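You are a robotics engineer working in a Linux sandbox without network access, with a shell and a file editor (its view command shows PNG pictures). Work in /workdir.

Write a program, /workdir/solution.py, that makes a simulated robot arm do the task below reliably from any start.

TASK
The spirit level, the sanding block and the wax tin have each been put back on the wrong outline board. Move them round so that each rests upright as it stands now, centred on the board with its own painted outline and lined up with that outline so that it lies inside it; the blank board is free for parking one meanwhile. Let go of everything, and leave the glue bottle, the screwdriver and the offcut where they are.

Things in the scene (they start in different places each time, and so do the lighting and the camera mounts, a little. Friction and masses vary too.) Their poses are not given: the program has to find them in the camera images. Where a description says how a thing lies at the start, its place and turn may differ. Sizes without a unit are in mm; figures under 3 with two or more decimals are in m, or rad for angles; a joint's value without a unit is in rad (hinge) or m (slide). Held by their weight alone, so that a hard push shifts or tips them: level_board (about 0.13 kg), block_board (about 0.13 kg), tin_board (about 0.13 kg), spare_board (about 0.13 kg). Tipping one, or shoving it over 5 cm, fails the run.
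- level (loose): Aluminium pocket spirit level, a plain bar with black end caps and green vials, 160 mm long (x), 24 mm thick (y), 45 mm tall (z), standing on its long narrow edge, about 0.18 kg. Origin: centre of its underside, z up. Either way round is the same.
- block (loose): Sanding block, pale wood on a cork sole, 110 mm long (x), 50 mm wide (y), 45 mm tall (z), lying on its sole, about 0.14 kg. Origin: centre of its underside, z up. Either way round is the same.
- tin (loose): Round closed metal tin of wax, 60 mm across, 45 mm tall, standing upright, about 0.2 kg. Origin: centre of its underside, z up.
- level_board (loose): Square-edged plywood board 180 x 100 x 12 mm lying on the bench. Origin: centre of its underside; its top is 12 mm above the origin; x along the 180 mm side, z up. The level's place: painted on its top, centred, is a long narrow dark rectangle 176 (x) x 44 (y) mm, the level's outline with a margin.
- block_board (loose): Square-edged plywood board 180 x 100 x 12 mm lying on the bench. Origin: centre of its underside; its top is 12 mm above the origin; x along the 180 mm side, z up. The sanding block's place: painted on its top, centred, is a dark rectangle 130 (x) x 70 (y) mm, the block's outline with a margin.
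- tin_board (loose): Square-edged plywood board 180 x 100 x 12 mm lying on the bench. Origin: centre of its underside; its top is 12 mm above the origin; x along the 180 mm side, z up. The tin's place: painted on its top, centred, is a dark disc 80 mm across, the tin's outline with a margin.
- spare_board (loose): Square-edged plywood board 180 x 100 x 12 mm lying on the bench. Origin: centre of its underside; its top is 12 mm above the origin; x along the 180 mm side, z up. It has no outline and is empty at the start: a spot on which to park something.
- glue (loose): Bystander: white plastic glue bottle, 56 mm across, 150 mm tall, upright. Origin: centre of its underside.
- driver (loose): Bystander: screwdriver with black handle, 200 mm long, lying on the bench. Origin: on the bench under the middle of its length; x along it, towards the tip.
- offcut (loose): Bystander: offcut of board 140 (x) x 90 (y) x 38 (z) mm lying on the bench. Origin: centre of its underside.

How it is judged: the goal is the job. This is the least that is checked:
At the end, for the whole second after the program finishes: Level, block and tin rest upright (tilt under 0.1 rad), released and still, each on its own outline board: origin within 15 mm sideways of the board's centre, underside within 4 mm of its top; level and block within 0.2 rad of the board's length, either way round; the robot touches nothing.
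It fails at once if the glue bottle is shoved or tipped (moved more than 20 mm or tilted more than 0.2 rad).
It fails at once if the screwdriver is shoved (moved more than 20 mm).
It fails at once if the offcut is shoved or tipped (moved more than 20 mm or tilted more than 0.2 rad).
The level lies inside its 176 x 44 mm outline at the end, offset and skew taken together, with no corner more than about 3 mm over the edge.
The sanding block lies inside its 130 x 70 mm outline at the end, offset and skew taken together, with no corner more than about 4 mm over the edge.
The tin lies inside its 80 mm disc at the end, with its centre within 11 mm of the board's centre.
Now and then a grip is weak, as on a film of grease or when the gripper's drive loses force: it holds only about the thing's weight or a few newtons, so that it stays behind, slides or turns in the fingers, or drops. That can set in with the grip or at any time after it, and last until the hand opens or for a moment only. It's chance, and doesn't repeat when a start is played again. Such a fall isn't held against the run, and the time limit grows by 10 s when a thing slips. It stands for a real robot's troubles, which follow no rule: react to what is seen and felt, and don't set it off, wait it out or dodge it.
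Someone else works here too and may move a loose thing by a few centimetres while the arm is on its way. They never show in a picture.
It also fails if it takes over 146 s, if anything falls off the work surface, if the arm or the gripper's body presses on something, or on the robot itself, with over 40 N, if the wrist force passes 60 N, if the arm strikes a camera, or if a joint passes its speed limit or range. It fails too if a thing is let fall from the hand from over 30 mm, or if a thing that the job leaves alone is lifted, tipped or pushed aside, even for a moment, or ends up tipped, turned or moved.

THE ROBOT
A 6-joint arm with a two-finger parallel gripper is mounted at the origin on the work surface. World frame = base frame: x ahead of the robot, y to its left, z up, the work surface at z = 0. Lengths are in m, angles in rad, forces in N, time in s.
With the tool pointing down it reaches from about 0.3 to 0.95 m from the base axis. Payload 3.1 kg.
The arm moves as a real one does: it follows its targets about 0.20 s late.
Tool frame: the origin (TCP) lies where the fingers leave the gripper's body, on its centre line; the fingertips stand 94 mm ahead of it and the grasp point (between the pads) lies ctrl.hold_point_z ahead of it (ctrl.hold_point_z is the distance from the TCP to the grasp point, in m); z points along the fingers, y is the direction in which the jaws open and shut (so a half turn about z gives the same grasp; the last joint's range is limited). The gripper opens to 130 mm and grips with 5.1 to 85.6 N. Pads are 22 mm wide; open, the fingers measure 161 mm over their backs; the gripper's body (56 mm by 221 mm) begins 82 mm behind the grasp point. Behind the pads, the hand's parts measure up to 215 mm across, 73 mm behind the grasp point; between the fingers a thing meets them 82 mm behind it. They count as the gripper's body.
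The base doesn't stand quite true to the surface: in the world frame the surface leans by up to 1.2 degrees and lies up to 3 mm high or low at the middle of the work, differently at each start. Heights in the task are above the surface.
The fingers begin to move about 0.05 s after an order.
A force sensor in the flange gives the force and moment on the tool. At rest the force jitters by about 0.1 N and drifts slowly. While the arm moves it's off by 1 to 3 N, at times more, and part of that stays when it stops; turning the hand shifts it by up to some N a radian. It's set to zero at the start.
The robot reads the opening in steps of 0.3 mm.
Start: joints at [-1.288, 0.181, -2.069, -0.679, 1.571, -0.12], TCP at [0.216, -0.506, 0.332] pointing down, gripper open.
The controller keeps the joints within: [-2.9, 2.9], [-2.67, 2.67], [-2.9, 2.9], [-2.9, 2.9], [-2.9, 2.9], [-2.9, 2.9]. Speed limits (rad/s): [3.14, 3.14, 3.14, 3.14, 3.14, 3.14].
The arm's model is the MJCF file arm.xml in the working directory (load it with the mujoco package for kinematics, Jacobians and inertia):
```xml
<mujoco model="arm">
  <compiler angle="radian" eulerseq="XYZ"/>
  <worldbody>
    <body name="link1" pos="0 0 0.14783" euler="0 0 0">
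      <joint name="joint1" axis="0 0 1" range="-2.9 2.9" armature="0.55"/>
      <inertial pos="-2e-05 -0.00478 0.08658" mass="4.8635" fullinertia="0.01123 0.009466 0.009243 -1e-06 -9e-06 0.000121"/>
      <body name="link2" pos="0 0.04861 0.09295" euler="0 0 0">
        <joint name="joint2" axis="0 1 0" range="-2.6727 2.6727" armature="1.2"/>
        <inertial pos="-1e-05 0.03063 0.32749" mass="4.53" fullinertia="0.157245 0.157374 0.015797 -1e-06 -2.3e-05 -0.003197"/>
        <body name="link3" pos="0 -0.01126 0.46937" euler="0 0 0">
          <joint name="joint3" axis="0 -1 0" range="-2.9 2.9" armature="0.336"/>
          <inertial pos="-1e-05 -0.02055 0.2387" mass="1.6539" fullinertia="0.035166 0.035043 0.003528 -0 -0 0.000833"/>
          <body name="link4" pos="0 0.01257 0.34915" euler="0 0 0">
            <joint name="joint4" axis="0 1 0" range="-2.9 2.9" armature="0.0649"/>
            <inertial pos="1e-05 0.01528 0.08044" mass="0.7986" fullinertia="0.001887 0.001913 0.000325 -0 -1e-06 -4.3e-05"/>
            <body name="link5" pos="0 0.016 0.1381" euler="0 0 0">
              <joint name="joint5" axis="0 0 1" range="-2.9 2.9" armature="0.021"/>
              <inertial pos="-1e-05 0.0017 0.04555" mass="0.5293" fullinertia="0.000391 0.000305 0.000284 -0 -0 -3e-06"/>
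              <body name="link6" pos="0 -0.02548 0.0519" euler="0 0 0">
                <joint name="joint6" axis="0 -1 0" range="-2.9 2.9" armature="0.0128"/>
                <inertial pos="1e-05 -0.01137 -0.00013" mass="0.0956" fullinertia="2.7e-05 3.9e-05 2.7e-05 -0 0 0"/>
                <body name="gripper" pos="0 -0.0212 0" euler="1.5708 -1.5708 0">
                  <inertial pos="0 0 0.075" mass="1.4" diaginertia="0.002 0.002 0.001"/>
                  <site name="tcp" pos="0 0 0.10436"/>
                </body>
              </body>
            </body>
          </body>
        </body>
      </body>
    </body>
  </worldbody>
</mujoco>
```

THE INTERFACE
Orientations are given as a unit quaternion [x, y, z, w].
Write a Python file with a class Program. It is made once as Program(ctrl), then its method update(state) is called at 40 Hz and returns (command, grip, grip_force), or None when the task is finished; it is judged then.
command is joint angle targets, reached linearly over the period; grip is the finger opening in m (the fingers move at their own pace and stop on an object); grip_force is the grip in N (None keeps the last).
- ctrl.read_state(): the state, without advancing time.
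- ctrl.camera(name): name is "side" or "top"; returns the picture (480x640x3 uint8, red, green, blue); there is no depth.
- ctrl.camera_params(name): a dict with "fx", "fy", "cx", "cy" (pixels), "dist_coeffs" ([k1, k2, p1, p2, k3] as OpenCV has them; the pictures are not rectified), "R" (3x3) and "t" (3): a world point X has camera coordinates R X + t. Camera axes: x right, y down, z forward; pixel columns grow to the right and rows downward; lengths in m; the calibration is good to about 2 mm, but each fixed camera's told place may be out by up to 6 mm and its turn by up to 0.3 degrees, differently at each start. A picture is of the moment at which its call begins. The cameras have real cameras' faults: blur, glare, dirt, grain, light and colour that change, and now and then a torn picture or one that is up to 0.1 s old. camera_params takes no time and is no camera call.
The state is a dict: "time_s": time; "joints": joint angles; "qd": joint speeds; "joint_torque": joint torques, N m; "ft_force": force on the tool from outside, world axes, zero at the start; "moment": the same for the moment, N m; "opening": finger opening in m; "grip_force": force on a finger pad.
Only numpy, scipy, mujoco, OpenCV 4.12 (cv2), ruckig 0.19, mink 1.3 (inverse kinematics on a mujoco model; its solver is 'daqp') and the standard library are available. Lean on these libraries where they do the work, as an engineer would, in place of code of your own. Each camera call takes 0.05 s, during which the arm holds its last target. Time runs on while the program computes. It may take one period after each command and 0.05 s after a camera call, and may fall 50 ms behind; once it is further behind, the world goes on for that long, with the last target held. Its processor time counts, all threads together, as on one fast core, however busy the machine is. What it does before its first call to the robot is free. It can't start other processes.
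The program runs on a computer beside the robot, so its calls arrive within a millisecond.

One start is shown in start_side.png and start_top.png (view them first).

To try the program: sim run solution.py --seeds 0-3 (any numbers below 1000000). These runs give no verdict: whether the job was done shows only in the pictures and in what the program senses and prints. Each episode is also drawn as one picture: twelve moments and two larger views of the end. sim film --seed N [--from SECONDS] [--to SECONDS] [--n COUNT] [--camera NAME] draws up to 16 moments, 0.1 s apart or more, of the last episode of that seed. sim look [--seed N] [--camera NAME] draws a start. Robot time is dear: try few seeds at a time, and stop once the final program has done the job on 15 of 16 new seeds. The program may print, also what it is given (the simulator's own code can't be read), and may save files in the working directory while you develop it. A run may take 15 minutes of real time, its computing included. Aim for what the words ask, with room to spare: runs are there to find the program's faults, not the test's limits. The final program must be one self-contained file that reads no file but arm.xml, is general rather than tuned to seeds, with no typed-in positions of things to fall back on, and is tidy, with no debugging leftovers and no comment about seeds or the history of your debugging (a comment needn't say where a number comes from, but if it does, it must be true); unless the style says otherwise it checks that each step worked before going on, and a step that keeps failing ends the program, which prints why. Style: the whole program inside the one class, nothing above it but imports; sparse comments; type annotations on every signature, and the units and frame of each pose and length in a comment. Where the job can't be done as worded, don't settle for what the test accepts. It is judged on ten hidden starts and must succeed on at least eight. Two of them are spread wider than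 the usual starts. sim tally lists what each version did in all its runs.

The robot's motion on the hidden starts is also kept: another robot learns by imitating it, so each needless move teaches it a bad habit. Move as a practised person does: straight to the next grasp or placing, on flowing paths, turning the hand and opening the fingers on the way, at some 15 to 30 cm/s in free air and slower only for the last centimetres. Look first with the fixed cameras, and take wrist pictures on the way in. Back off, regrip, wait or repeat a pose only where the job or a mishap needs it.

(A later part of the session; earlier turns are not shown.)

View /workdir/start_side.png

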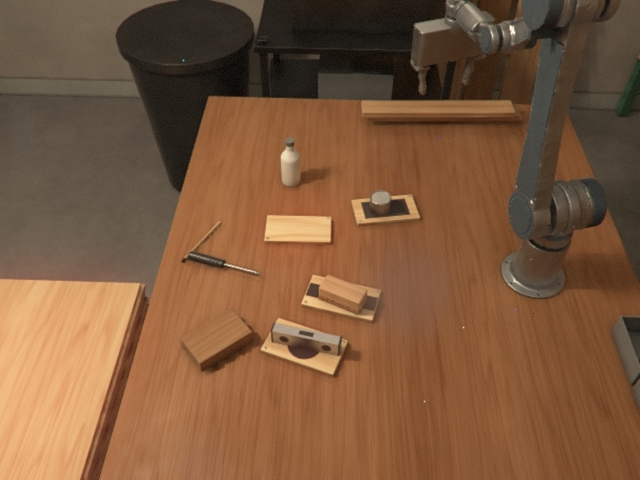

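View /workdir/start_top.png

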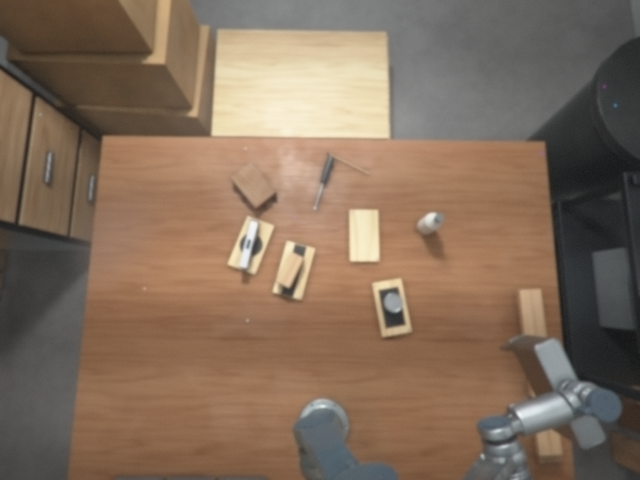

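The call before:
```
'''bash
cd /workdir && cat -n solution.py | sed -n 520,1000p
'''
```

```text
   520	            qualities = [max(self.fit(view, t, t.pose).quality for view in views) for t in self.things]
   521	            if min(qualities) > 0.4:
   522	                break
   523	        else:
   524	            raise self.Failure("cannot make out the four boards and the three items")
   525	        self.reconcile(views, self.things, 0.0, 0.0015)
   526	        for kind, radius in (("glue", 0.06), ("offcut", 0.15)):
   527	            tiles = [self.Thing(kind, np.array([x, y, 0.0])) for x in np.arange(0.34 + radius, 0.95, 2 * radius)
   528	                     for y in np.arange(radius - 0.6, 0.6, 2 * radius)]
   529	            found = [self.search(views, tile, radius, self.all_yaws(kind)) for tile in tiles]
   530	            found = [self.search(views, self.Thing(kind, pose), 0.045, self.all_yaws(kind))
   531	                     for _, pose in sorted(found, key=lambda f: -f[0])[:3]]
   532	            self.things.append(self.Thing(kind, max(found, key=lambda f: f[0])[1]))
   533	        for thing in self.things:
   534	            for view in views:
   535	                self.absorb(thing, self.fit(view, thing, thing.pose))
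   536	                thing.earlier[view.camera] = view
   537	        self.looked_at = self.clock = self.ctrl.read_state()["time_s"]
   538	
   539	    def all_yaws(self, kind: str) -> np.ndarray:
   540	        return np.zeros(1) if kind in self.ROUND else np.arange(-18, 18) * np.pi / 36
   541	
   542	    def find_boards(self, views: list[View]) -> list[Thing]:
   543	        # The grid covers the bench in front of the robot: centre in the bench frame, half size in cells.
   544	        area, reach, yaws = self.Thing("board", np.array([0.57, 0.0, 0.0])), (105, 190), self.all_yaws("board")
   545	        side, top = (self.match(view, area, "board", reach, yaws) for view in views)
   546	        scores = top + np.array([cv2.dilate(layer, np.ones((11, 15))) for layer in side])
   547	        boards = [self.Thing("board", self.peak(scores, area, yaws, 28)[1]) for _ in range(4)]
   548	        self.reconcile(views, boards, 0.024, 0.004)
   549	        return boards
   550	
   551	    def find_items(self, views: list[View], boards: list[Thing]) -> None:
   552	        """Tells the boards apart and finds which item stands where on the three that are not blank."""
   553	        laden = sorted(boards, key=lambda board: sum(self.patchiness(view, board) for view in views))[1:]
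   554	        found = [[self.search(views, self.Thing(kind, board.pose, self.BOARD_TOP), 0.06, self.all_yaws(kind))
   555	                  for board in laden] for kind in self.ITEMS]
   556	        _, places = linear_sum_assignment([[-score for score, _ in row] for row in found])
   557	        self.things = [self.Thing(kind, row[i][1], self.BOARD_TOP) for kind, row, i in zip(self.ITEMS, found, places)]
   558	        self.things += boards
   559	        found = [[self.search(views, board, 0.006, board.pose[2:], "outline " + kind)[0] for board in laden]
   560	                 for kind in self.ITEMS]
   561	        for kind, i in zip(self.ITEMS, linear_sum_assignment(found, maximize=True)[1]):
   562	            laden[i].paint = kind
   563	            laden[i].pose = self.search(views, laden[i], 0.03, laden[i].pose[2] + np.arange(-3, 4) * 0.04)[1]
   564	
   565	    def patchiness(self, view: View, board: Thing) -> float:
   566	        points = np.mgrid[-0.08:0.081:0.008, -0.032:0.033:0.008, 0:1].reshape(3, -1).T @ self.spin(board.pose[2]).T
   567	        pixels = self.project(view.camera, points + [*board.pose[:2], self.BOARD_TOP])[None].astype(np.float32)
   568	        return float(cv2.remap(view.colour, pixels, None, cv2.INTER_LINEAR)[0].std(0).sum())
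   569	
   570	    def reconcile(self, views: list[View], things: list[Thing], radius: float, sigma: float) -> None:
   571	        """Corrects the calibration by where the two cameras, searching within radius (m), put the same things."""
   572	        rows, errors = [], []
   573	        for thing in things:
   574	            yaws = thing.pose[2] + np.array([-0.04, 0.0, 0.04])
   575	            side, top = (self.fit(view, thing, self.search([view], thing, radius, yaws)[1]).pose for view in views)
   576	            rows.append(self.sensitivity("side", thing) - self.sensitivity("top", thing))
   577	            errors.append((side - top)[:2])
   578	            thing.pose = (side + top) / 2
   579	        agree = (np.abs(errors - np.median(errors, axis=0)) < 3.5 * sigma).ravel()
   580	        step = self.learn(np.vstack(rows)[agree], np.ravel(errors)[agree], sigma)
   581	        for thing in things:
   582	            if thing not in self.things:
   583	                thing.pose[:2] -= sum(self.sensitivity(camera, thing) for camera in self.CAMERAS) @ step / 2
   584	
   585	    def glance(self, focus: Thing, interval: float) -> None:
   586	        """One period's share of watching: a picture every interval (s), and a check of one thing in the last."""
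   587	        if self.due:
   588	            view = self.take_view(self.due)
   589	            order = sorted(self.things, key=lambda t: (t is not focus, not t.doubted, t.seen))
   590	            self.backlog = [(view, t) for t in order if t is not self.held]
   591	        elif self.state["time_s"] > self.looked_at + interval:
   592	            side, top = (self.in_sight(c, self.silhouette(c, self.state), focus) for c in self.CAMERAS)
   593	            if max(side, top) > 0.3:
   594	                self.due = "side" if side > min(0.6, top - 0.25) else "top"
   595	            self.looked_at += 0.05
   596	        if self.backlog:
   597	            self.track(*self.backlog.pop(0))
   598	
   599	    def track(self, view: View, thing: Thing) -> None:
   600	        """Refines the thing's pose; believes that it was moved once two pictures agree."""
   601	        sight, found = self.in_sight(view.camera, view.hidden, thing), self.FOUND[thing.kind]
   602	        if sight < 0.3:
   603	            return
   604	        fit = here = self.fit(view, thing, thing.pose)
   605	        there = self.rival(view, thing, here)
   606	        if there.quality > here.quality + 0.08 and self.is_news(view, thing, here, there):
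   607	            fit = there
   608	        if fit.visible < 0.25:
   609	            return
   610	        shift = self.distance(thing, fit.pose, thing.pose)
   611	        if fit.quality < 0.72 * found:
   612	            thing.doubted |= view.camera == "side"
   613	            thing.misses += view.camera == "side" and thing.kind in self.ITEMS and fit.visible > 0.8
   614	            return
   615	        if shift > (0.008 if thing.seen else 0.012):
   616	            if sight < 0.7 and shift < 0.014:
   617	                return
   618	            rumour, thing.rumour, thing.doubted = thing.rumour, fit.pose, True
   619	            if rumour is None or self.distance(thing, fit.pose, rumour) > 0.008 or fit.quality < 0.9 * found:
   620	                return
   621	            print(f"The {' '.join((thing.paint, thing.kind)).strip()} has moved.")
   622	            thing.pose, thing.cov, thing.pin, thing.earlier = fit.pose.copy(), fit.cov, None, {}
   623	            self.changes += 1
   624	        thing.rumour, thing.doubted, thing.misses = None, False, 0
   625	        self.absorb(thing, fit)
   626	        if sight > 0.9:
   627	            thing.earlier[view.camera] = view
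   628	        if fit.visible > 0.65:
   629	            thing.seen = True
   630	            if thing.pin is not None:
   631	                self.learn_from_jaws(view, thing, fit, thing.pin)
   632	                thing.pin = None
   633	
   634	    def rival(self, view: View, thing: Thing, here: Fit) -> Fit:
   635	        """The best fit among the few best matches within a few centimetres."""
   636	        yaws = thing.pose[2] + (np.zeros(1) if thing.kind in self.ROUND else np.arange(-5, 6) * 0.09)
   637	        scores, fits = self.match(view, thing, thing.kind + thing.paint, (20, 20), yaws), [here]
   638	        for _ in range(3 if here.quality < 1.1 * self.FOUND[thing.kind] else 1):
   639	            pose = self.peak(scores, thing, yaws, 3)[1]
   640	            if self.distance(thing, pose, here.pose) > 0.006:
   641	                fits.append(self.fit(view, thing, pose))
   642	        return max(fits, key=lambda fit: fit.quality * (fit.visible > 0.25))
   643	
   644	    def is_news(self, view: View, thing: Thing, here: Fit, there: Fit) -> bool:
   645	        """Whether a better fit elsewhere is new, rather than a shadow or likeness that was there before."""
   646	        if view.camera not in thing.earlier:
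   647	            return view.camera == "side"
   648	        old = thing.earlier[view.camera]
   649	        old = replace(old, hidden=old.hidden | view.hidden)
   650	        lead = self.fit(old, thing, there.pose).quality - self.fit(old, thing, here.pose).quality
   651	        return there.quality - here.quality > lead + 0.2
   652	
   653	    def distance(self, thing: Thing, a: np.ndarray, b: np.ndarray) -> float:
   654	        """Roughly how far (m) the thing's ends lie apart in two poses."""
   655	        turn = 0.0 if thing.kind in self.ROUND else np.sin(a[2] - b[2])
   656	        return float(np.linalg.norm([*(a - b)[:2], turn * self.SIZE[thing.kind][0] / 2]))
   657	
   658	    def absorb(self, thing: Thing, fit: Fit) -> None:
   659	        thing.cov = thing.cov + np.diag([0.0004, 0.0004, 0.004]) ** 2
   660	        gain = thing.cov @ np.linalg.inv(thing.cov + fit.cov)
   661	        thing.pose = thing.pose + gain @ (fit.pose - thing.pose)
   662	        thing.cov = thing.cov - gain @ thing.cov
   663	
   664	    def relocate(self, views: list[View], item: Thing, radius: float, leniency: float) -> bool:
   665	        """Looks for the item upright within radius (m) of where it was lost."""
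   666	        last, options = item.pose, []
   667	        rough = self.search(views, item, radius, self.all_yaws(item.kind))[1]
   668	        for base in (0.0, self.BOARD_TOP):
   669	            item.pose, item.base = rough, base
   670	            item.pose = self.search(views, item, 0.018, self.all_yaws(item.kind))[1]
   671	            side, top = (self.fit(view, item, item.pose) for view in views)
   672	            borne = any(self.bears(t, item) for t in self.things if t.kind == "board") == (base > 0)
   673	            options.append((side.quality + top.quality * top.visible + 0.15 * borne, item.pose, base, side, top))
   674	        _, item.pose, item.base, side, top = max(options, key=lambda option: option[0])
   675	        if side.visible < 0.5 or side.quality < leniency * self.FOUND[item.kind]:
   676	            item.pose = last
   677	            return False
   678	        item.cov, item.misses, item.seen = 4 * self.UNSURE, 0, True
   679	        item.earlier, item.rumour, item.pin, item.doubted = {}, None, None, False
   680	        self.absorb(item, side)
   681	        if top.visible > 0.5:
   682	            self.absorb(item, top)
   683	        return True
   684	
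   685	    # ---- Matching edges ----
   686	
   687	    def take_view(self, camera: str, count: int = 1) -> View:
   688	        state = self.ctrl.read_state()
   689	        self.looked_at, self.due = state["time_s"], ""
   690	        pictures = [self.ctrl.camera(camera) for _ in range(count)]
   691	        rgb = (pictures[0] if count == 1 else np.median(pictures, axis=0)).astype(np.float32)
   692	        rgb = cv2.GaussianBlur(rgb, (0, 0), 0.8)
   693	        light = cv2.GaussianBlur(cv2.resize(rgb, (80, 60), interpolation=cv2.INTER_AREA).mean(2), (0, 0), 3)
   694	        gain = cv2.resize(1 / (light + 10), rgb.shape[1::-1])
   695	        mix = np.array([[0.33, 0.34, 0.33], [1.3, -1.3, 0], [0, 0.8, -0.8]], np.float32)
   696	        colour = cv2.transform(rgb, mix) * gain[..., None]
   697	        bench = self.project(camera, np.mgrid[0.3:0.9:0.04, -0.5:0.5:0.04, 0:1].reshape(3, 1, -1).transpose(1, 2, 0))
   698	        warmth = np.median(self.warmth(cv2.remap(colour, bench.astype(np.float32), None, cv2.INTER_NEAREST)))
   699	        return self.View(camera, colour, self.silhouette(camera, state), float(warmth))
   700	
   701	    @staticmethod
   702	    def warmth(colour: np.ndarray) -> np.ndarray:
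   703	        """Red less blue, over brightness."""
   704	        return (colour[..., 1] / 1.3 + colour[..., 2] / 0.8) / (colour[..., 0] + 1e-3)
   705	
   706	    def likeness(self, view: View, kind: str, colour: np.ndarray, hidden: np.ndarray) -> np.ndarray:
   707	        """From 0.3 to 1, how well colours suit lit pale wood (the block) or metal and plastic (the rest)."""
   708	        cooler = view.warmth - self.warmth(colour)
   709	        if kind == "block":
   710	            tint, light = (0.55 - cooler) / 0.15, (colour[..., 0] - 0.55) / 0.45
   711	        else:
   712	            tint, light = (cooler - 0.2) / 0.2, (colour[..., 0] - 0.55) / 0.25
   713	        return np.where(hidden > 0, 0.8, 0.3 + 0.7 * np.clip(np.minimum(tint, light), 0, 1))
   714	
   715	    def spots(self, thing: Thing, pose: np.ndarray) -> np.ndarray:
   716	        return np.array(self.SPOTS[thing.kind]) @ self.spin(pose[2]).T + [*pose[:2], thing.base]
   717	
   718	    def silhouette(self, camera: str, state: dict[str, Any]) -> np.ndarray:
   719	        """Mask of the robot and its load, now and as long ago as a picture can be old."""
   720	        mask = np.zeros((480, 640), np.uint8)
   721	        corners = np.array([(x, y, z) for x in (-1, 1) for y in (-1, 1) for z in (-1, 1)])
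   722	        boxes = [*self.ARM_BOXES]
   723	        boxes += [("gripper", (0, s * (state["opening"] / 2 + 0.008), 0.152), (0.012, 0.009, 0.047)) for s in (-1, 1)]
   724	        clouds = [[] for _ in range(len(boxes) + 1)]
   725	        for age in (0.0, 0.1):
   726	            hand = self.hand_pose(state["joints"] - age * state["qd"], self.aim[3])
   727	            for cloud, (name, centre, half) in zip(clouds, boxes):
   728	                body = self.data.body(name)
   729	                points = body.xpos + (centre + corners * half) @ body.xmat.reshape(3, 3).T
   730	                cloud.append(points - np.outer(self.bench(points.T), [0, 0, 1]))
   731	            if self.held is not None:
   732	                clouds[-1].append(self.hull(self.Thing(self.held.kind, *self.detach(hand))))
   733	        for cloud in filter(None, clouds):
   734	            self.cover(mask, camera, np.vstack(cloud))
   735	        return mask
   736	
   737	    def cover(self, mask: np.ndarray, camera: str, points: np.ndarray) -> None:
   738	        hull = cv2.convexHull(np.rint(self.project(camera, points)).astype(np.int32))
   739	        cv2.fillConvexPoly(mask, hull, 1)
   740	        cv2.polylines(mask, [hull], True, 1, 4)
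   741	
   742	    def clutter(self, view: View, thing: Thing) -> np.ndarray:
   743	        """Mask of the pixels that belong to the robot or to other things."""
< truncated lines 225-255 >
...ype(np.float32)]])
   775	        windows = sliding_window_view(layers, (2 * reach[0] + 1, 2 * reach[1] + 1), axis=(1, 2))
   776	        eye, scores = self.eye(view.camera), []
   777	
   778	        def cells(points: np.ndarray) -> np.ndarray:
   779	            rays = points - eye
   780	            return ((eye - thing.pose)[:2] + rays[:, :2] * (height - eye[2]) / rays[:, 2:]).T / self.CELL + pad
   781	
   782	        for yaw in yaws:
   783	            pose = np.r_[thing.pose[:2], yaw]
   784	            points, tangents, weights, pale = self.edges(shape, pose, thing.base, view.camera)
   785	            run = cells(points + 0.001 * tangents) - cells(points)
   786	            bins = np.rint(np.arctan2(run[1], run[0]) * 12 / np.pi + np.where(pale < 0, -6, 6)).astype(int) % len(response)
   787	            i, j = np.clip(np.rint(cells(points)).astype(int), 0, 2 * pad)
   788	            score = np.einsum("n,nij->ij", (weights / weights.sum()).astype(np.float32), windows[bins, i, j])
   789	            if thing.kind in self.SPOTS:
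   790	                i, j = np.clip(np.rint(cells(self.spots(thing, pose))).astype(int), 0, 2 * pad)
   791	                score *= windows[-1, i, j].mean(0)
   792	            scores.append(score)
   793	        return np.array(scores)
   794	
   795	    def peak(self, scores: np.ndarray, thing: Thing, yaws: np.ndarray, apart: int) -> tuple[float, np.ndarray]:
   796	        """Best of the scores round the thing, with its pose; wipes it out, apart cells each way."""
   797	        k, i, j = np.unravel_index(scores.argmax(), scores.shape)
   798	        score, shift = float(scores[k, i, j]), np.array([i, j]) - np.array(scores.shape[1:]) // 2
   799	        scores[:, max(i - apart, 0):i + apart + 1, max(j - apart, 0):j + apart + 1] = 0
   800	        return score, np.r_[thing.pose[:2] + self.CELL * shift, yaws[k]]
   801	
   802	    def search(self, views: list[View], thing: Thing, radius: float, yaws: np.ndarray,
   803	               shape: str = "") -> tuple[float, np.ndarray]:
   804	        """Best score and its pose within radius (m) of the thing."""
   805	        reach = (round(radius / self.CELL),) * 2
   806	        scores = sum(self.match(view, thing, shape or thing.kind + thing.paint, reach, yaws) for view in views)
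   807	        return self.peak(scores, thing, yaws, 0)
   808	
   809	    def fit(self, view: View, thing: Thing, start: np.ndarray) -> Fit:
   810	        """Draws the thing's edges from the start pose onto the nearest edges in the picture."""
   811	        pose, mask = start.copy(), self.clutter(view, thing)
   812	        steps = np.arange(-4, 4.1, 0.5)  # px across the edge
   813	        prior = np.diag(np.array([0.02, 0.02, 0.2]) ** -2)
   814	        for tolerance in (3.5, 2.0, 1.2, 1.2):  # px
   815	            points, tangents, weights, pale = self.edges(thing.kind + thing.paint, pose, thing.base, view.camera)
   816	            swing = (points - [*pose[:2], 0])[:, [1, 0, 2]] * [-1, 1, 0] * (thing.kind not in self.ROUND)
   817	            nudges = np.stack(np.broadcast_arrays(0, tangents, [1, 0, 0], [0, 1, 0], swing))
   818	            pixels = self.project(view.camera, points + 1e-4 * nudges)
   819	            run = (pixels[1] - pixels[0]) / np.linalg.norm(pixels[1] - pixels[0], axis=1, keepdims=True)
   820	            normal = run[:, ::-1] * [-1, 1]
   821	            jacobian = ((pixels[2:] - pixels[0]) * normal).sum(2).T / 1e-4
   822	            probes = pixels[0][:, None] + steps[:, None] * normal[:, None]
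   823	            free = cv2.remap(mask, pixels[:1].astype(np.float32), None, cv2.INTER_NEAREST, borderValue=1)[0] == 0
   824	            colour = sum(cv2.remap(view.colour, (probes + s * run[:, None]).astype(np.float32), None, cv2.INTER_CUBIC)
   825	                         for s in (-1, 0, 1)) / 3
   826	            change = colour[:, 2:] - colour[:, :-2]
   827	            slope = np.linalg.norm(change, axis=2)
   828	            left, mid, right = slope[:, :-2], slope[:, 1:-1], slope[:, 2:]
   829	            offset = steps[2:-2] + 0.25 * (right - left) / np.maximum(2 * mid - left - right, 1e-6)
   830	            merit = ((mid >= left) & (mid > right)) * mid ** 2 / (mid ** 2 + self.FAINT ** 2)
   831	            merit *= pale[:, None] * (change[:, 1:-1] @ self.PALE) <= 0
   832	            merit = merit / (1 + (offset / tolerance) ** 2) ** 2
   833	            best = np.arange(len(merit)), merit.argmax(1)
   834	            trust = merit[best] * weights * free
   835	            spread = np.linalg.inv(jacobian.T @ (jacobian * trust[:, None]) + prior)
   836	            pose += spread @ jacobian.T @ (trust * offset[best])
   837	        visible, quality = np.average(free, weights=weights), trust.sum() / max((weights * free).sum(), 1.0)
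   838	        error = (0.0005 if view.camera == "side" else 0.0012) / max(visible, 0.05)  # m
   839	        if thing.kind in self.SPOTS:
   840	            pixels = self.project(view.camera, self.spots(thing, pose)[None]).astype(np.float32)
   841	            colour, hidden = (cv2.remap(image, pixels, None, cv2.INTER_NEAREST) for image in (view.colour, mask))
   842	            quality *= np.average(self.likeness(view, thing.kind, colour, hidden), weights=1.01 - hidden)
   843	        return self.Fit(pose, spread + np.diag([1, 1, 100]) * error ** 2, visible, quality)
   844	
   845	    # ---- Cameras and calibration ----
   846	
   847	    def bench(self, point: np.ndarray) -> float:
   848	        """Height (m, base frame) of the bench under a point."""
   849	        return self.calib[12] * (point[0] - 0.55) + self.calib[13] * point[1] + self.calib[14]
   850	
   851	    def mount(self, camera: str, calib: np.ndarray) -> np.ndarray:
   852	        """Map (3x4, m) from the bench frame to the camera's frame."""
   853	        told, i = self.told[camera], 6 * self.CAMERAS.index(camera)
   854	        turn = np.asarray(told["R"])
   855	        lean = np.eye(4)[:3]
   856	        lean[2] += [calib[12], calib[13], 0, calib[14] - 0.55 * calib[12]]
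   857	        lean[:, 3] += turn.T @ told["t"] - calib[i + 3:i + 6]
   858	        return turn @ cv2.Rodrigues(calib[i:i + 3])[0] @ lean
   859	
   860	    def project(self, camera: str, points: np.ndarray, mount: np.ndarray | None = None) -> np.ndarray:
   861	        """Pixels of points (m, bench frame)."""
   862	        told, mount = self.told[camera], self.mounts[camera] if mount is None else mount
   863	        k1, k2, p1, p2, k3 = told["dist_coeffs"]
   864	        seen = points @ mount[:, :3].T + mount[:, 3]
   865	        x, y = seen[..., 0] / seen[..., 2], seen[..., 1] / seen[..., 2]
   866	        r2 = x * x + y * y
   867	        scale = 1 + r2 * (k1 + r2 * (k2 + r2 * k3)) + 2 * (p1 * y + p2 * x)
   868	        return np.stack([(x * scale + p2 * r2) * told["fx"] + told["cx"], (y * scale + p1 * r2) * told["fy"] + told["cy"]], -1)
   869	
   870	    def eye(self, camera: str) -> np.ndarray:
   871	        """The camera's place (m, bench frame)."""
   872	        return -np.linalg.solve(self.mounts[camera][:, :3], self.mounts[camera][:, 3])
   873	
   874	    def displacement(self, camera: str, thing: Thing, mounts: list[np.ndarray]) -> np.ndarray:
   875	        """How far in x and y (m, bench frame; a column each) the thing would seem off if these mounts were true."""
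   876	        point = np.r_[thing.pose[:2], thing.base + self.SIZE[thing.kind][2]]
   877	        pixel = self.project(camera, point)
   878	        by_place = (self.project(camera, point + 1e-5 * np.eye(3)[:2]) - pixel).T / 1e-5
   879	        return np.linalg.solve(by_place, np.array([self.project(camera, point, m) - pixel for m in mounts]).T)
   880	
   881	    def sensitivity(self, camera: str, thing: Thing) -> np.ndarray:
   882	        return self.displacement(camera, thing, [self.mount(camera, self.calib + d) for d in 1e-5 * np.eye(15)]) / 1e-5
   883	
   884	    def learn(self, rows: np.ndarray, errors: np.ndarray | float, sigma: float) -> np.ndarray:
   885	        """Kalman update of the calibration from errors (m) that rows predict; carries the poses along."""
   886	        rows = np.atleast_2d(rows)
   887	        gain = self.calib_cov @ rows.T @ np.linalg.inv(rows @ self.calib_cov @ rows.T + sigma ** 2 * np.eye(len(rows)))
   888	        step = gain @ np.atleast_1d(errors)
   889	        self.calib = self.calib + step
   890	        self.calib_cov = self.calib_cov - gain @ rows @ self.calib_cov
   891	        mounts = {camera: self.mount(camera, self.calib) for camera in self.CAMERAS}
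   892	        for thing in self.things:
   893	            thing.pose[:2] -= sum(self.displacement(camera, thing, [mounts[camera]])[:, 0] for camera in self.CAMERAS) / 2
   894	        self.mounts = mounts
   895	        return step
   896	
   897	    def learn_from_jaws(self, view: View, item: Thing, fit: Fit, hand: np.ndarray) -> None:
   898	        """An item that was midway between the jaws shows the camera's error in that direction."""
   899	        across = self.spin(hand[3])[:2, 1]
   900	        sigma = np.sqrt(across @ fit.cov[:2, :2] @ across + (0.001 / fit.visible) ** 2)
   901	        self.learn(across @ self.sensitivity(view.camera, item), across @ (fit.pose[:2] - hand[:2]), sigma)
   902	
   903	    # ---- Shapes ----
   904	
   905	    @staticmethod
   906	    def spin(yaw: float) -> np.ndarray:
   907	        cos, sin = np.cos(yaw), np.sin(yaw)
   908	        return np.array([[cos, -sin, 0], [sin, cos, 0], [0, 0, 1]])
   909	
   910	    def rim(self, thing: Thing) -> np.ndarray:
   911	        """Points (m, bench frame) round the thing's top."""
   912	        return self.rims[thing.kind] @ self.spin(thing.pose[2]).T + [*thing.pose[:2], thing.base]
   913	
   914	    def hull(self, thing: Thing) -> np.ndarray:
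   915	        rim = self.rim(thing)
   916	        return np.vstack([rim, rim - [0, 0, self.SIZE[thing.kind][2]]])
   917	
   918	    def make_rim(self, kind: str) -> np.ndarray:
   919	        angles = np.arange(32) * np.pi / 16
   920	        rim = np.c_[np.cos(angles), np.sin(angles)]
   921	        if kind not in self.ROUND:
   922	            rim /= np.abs(rim).max(1, keepdims=True)
   923	        return np.c_[rim / 2, np.ones(32)] * self.SIZE[kind]
   924	
   925	    def edges(self, shape: str, pose: np.ndarray, base: float, camera: str) -> tuple[np.ndarray, ...]:
   926	        """Points (m, bench frame), tangents, weights and pale sides of the edges that face the camera."""
   927	        rows, turn, origin = self.shapes[shape], self.spin(pose[2]), np.array([*pose[:2], base])
   928	        sight = (self.eye(camera) - origin) @ turn
   929	        sight /= np.linalg.norm(sight)
   930	        a, b = rows[:, 6:9] @ sight, rows[:, 9:12] @ sight
   931	        rows = rows[np.where(rows[:, 12] > 0, (a * b < 0) & (sight[2] < 0.95), np.maximum(a, b) > 0.25)]
   932	        return rows[:, :3] @ turn.T + origin, rows[:, 3:6] @ turn.T, rows[:, 13], rows[:, 14]
   933	
   934	    def make_shapes(self) -> dict[str, np.ndarray]:
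   935	        """Edge samples (m, own frame), a row each: point, tangent, both faces' normals, whether the surface
   936	        is smooth there, weight, and the pale side seen from above (1 left of the tangent, -1 right, 0 either)."""
   937	        x, y, z = np.eye(3)
   938	
   939	        def line(a: np.ndarray, b: np.ndarray, faces: tuple, weight: float = 1.0, smooth: bool = False) -> list:
   940	            length = np.linalg.norm(b - a)
   941	            n = max(2, round(length / 0.008))
   942	            return [np.r_[a + (b - a) * (i + 0.5) / n, (b - a) / length, *faces, smooth, weight, 0] for i in range(n)]
   943	
   944	        def rectangle(size: tuple, height: float, lid: np.ndarray, weight: float, painted: bool = False) -> list:
   945	            rows = []
   946	            for along, out in ((-x, y), (x, -y), (y, x), (-y, -x)):
   947	                middle, half = out * [*size[:2], 0] / 2 + height * z, along * [*size[:2], 0] / 2
   948	                rows += line(middle - half, middle + half, (lid if painted else out, lid), weight)
   949	            return rows
   950	
   951	        def circle(centre: np.ndarray, radius: float, lid: np.ndarray, weight: float, painted: bool = False) -> list:
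   952	            angles = np.linspace(0, 2 * np.pi, round(radius * 900), endpoint=False)
   953	            outs = [x * np.cos(a) + np.cross(lid, x) * np.sin(a) for a in angles]
   954	            return [np.r_[centre + radius * out, np.cross(lid, out), lid if painted else out, lid, 0, weight, 0] for out in outs]
   955	
   956	        def box(size: tuple) -> list:
   957	            rows = rectangle(size, size[2], z, 1.0) + rectangle(size, 0.0, -z, 0.5)
   958	            for a, b in ((x, y), (x, -y), (-x, y), (-x, -y)):
   959	                foot = (a + b) * size / 2
   960	                rows += line(foot, foot + size[2] * z, (a, b))
   961	            return rows
   962	
   963	        def barrel(radius: float, height: float) -> list:
   964	            rows = circle(0 * z, radius, -z, 0.5)
   965	            outs = [x * np.cos(a) + y * np.sin(a) for a in np.linspace(0, 2 * np.pi, 25)]
   966	            for a, b in zip(outs, outs[1:]):
   967	                foot = radius * (a + b) / np.linalg.norm(a + b)
   968	                rows += line(foot, foot + height * z, (a, b), smooth=True)
   969	            return rows
   970	
   971	        shapes = {kind: box(self.SIZE[kind]) for kind in ("block", "offcut")}
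   972	        shapes["level"] = box((0.153, 0.024, 0.045))  # the bright part, between the end caps
   973	        shapes["level"] += rectangle((0.033, 0.012), 0.045, z, 1.0, True)
   974	        for along in (x, -x):
   975	            for face in (y, -y):
   976	                shapes["level"] += circle(0.05 * along + 0.012 * face + 0.0225 * z, 0.0105, face, 1.0, True)
   977	        shapes["tin"] = barrel(0.030, 0.045) + circle(0.045 * z, 0.030, z, 1.0)
   978	        shapes["glue"] = barrel(0.0275, 0.095) + circle(0.149 * z, 0.012, z, 1.0)
   979	        shapes["board"] = rectangle(self.SIZE["board"], self.BOARD_TOP, z, 1.0)
   980	        for row in shapes["board"]:
   981	            row[14] = 1
   982	        for kind in ("level", "block"):
   983	            rows = rectangle(self.OUTLINE[kind], self.BOARD_TOP, z, 2.0, True)
   984	            shapes["outline " + kind] = [row for row in rows if abs(row[0]) < 0.087]  # apart from the board's edge
   985	        shapes["outline tin"] = circle(self.BOARD_TOP * z, self.OUTLINE["tin"][0] / 2, z, 2.0, True)
   986	        for kind in self.ITEMS:
   987	            for row in shapes["outline " + kind]:
   988	                row[14] = -1
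   989	            shapes["board" + kind] = shapes["board"] + shapes["outline " + kind]
   990	        return {name: np.array(rows) for name, rows in shapes.items()}
```

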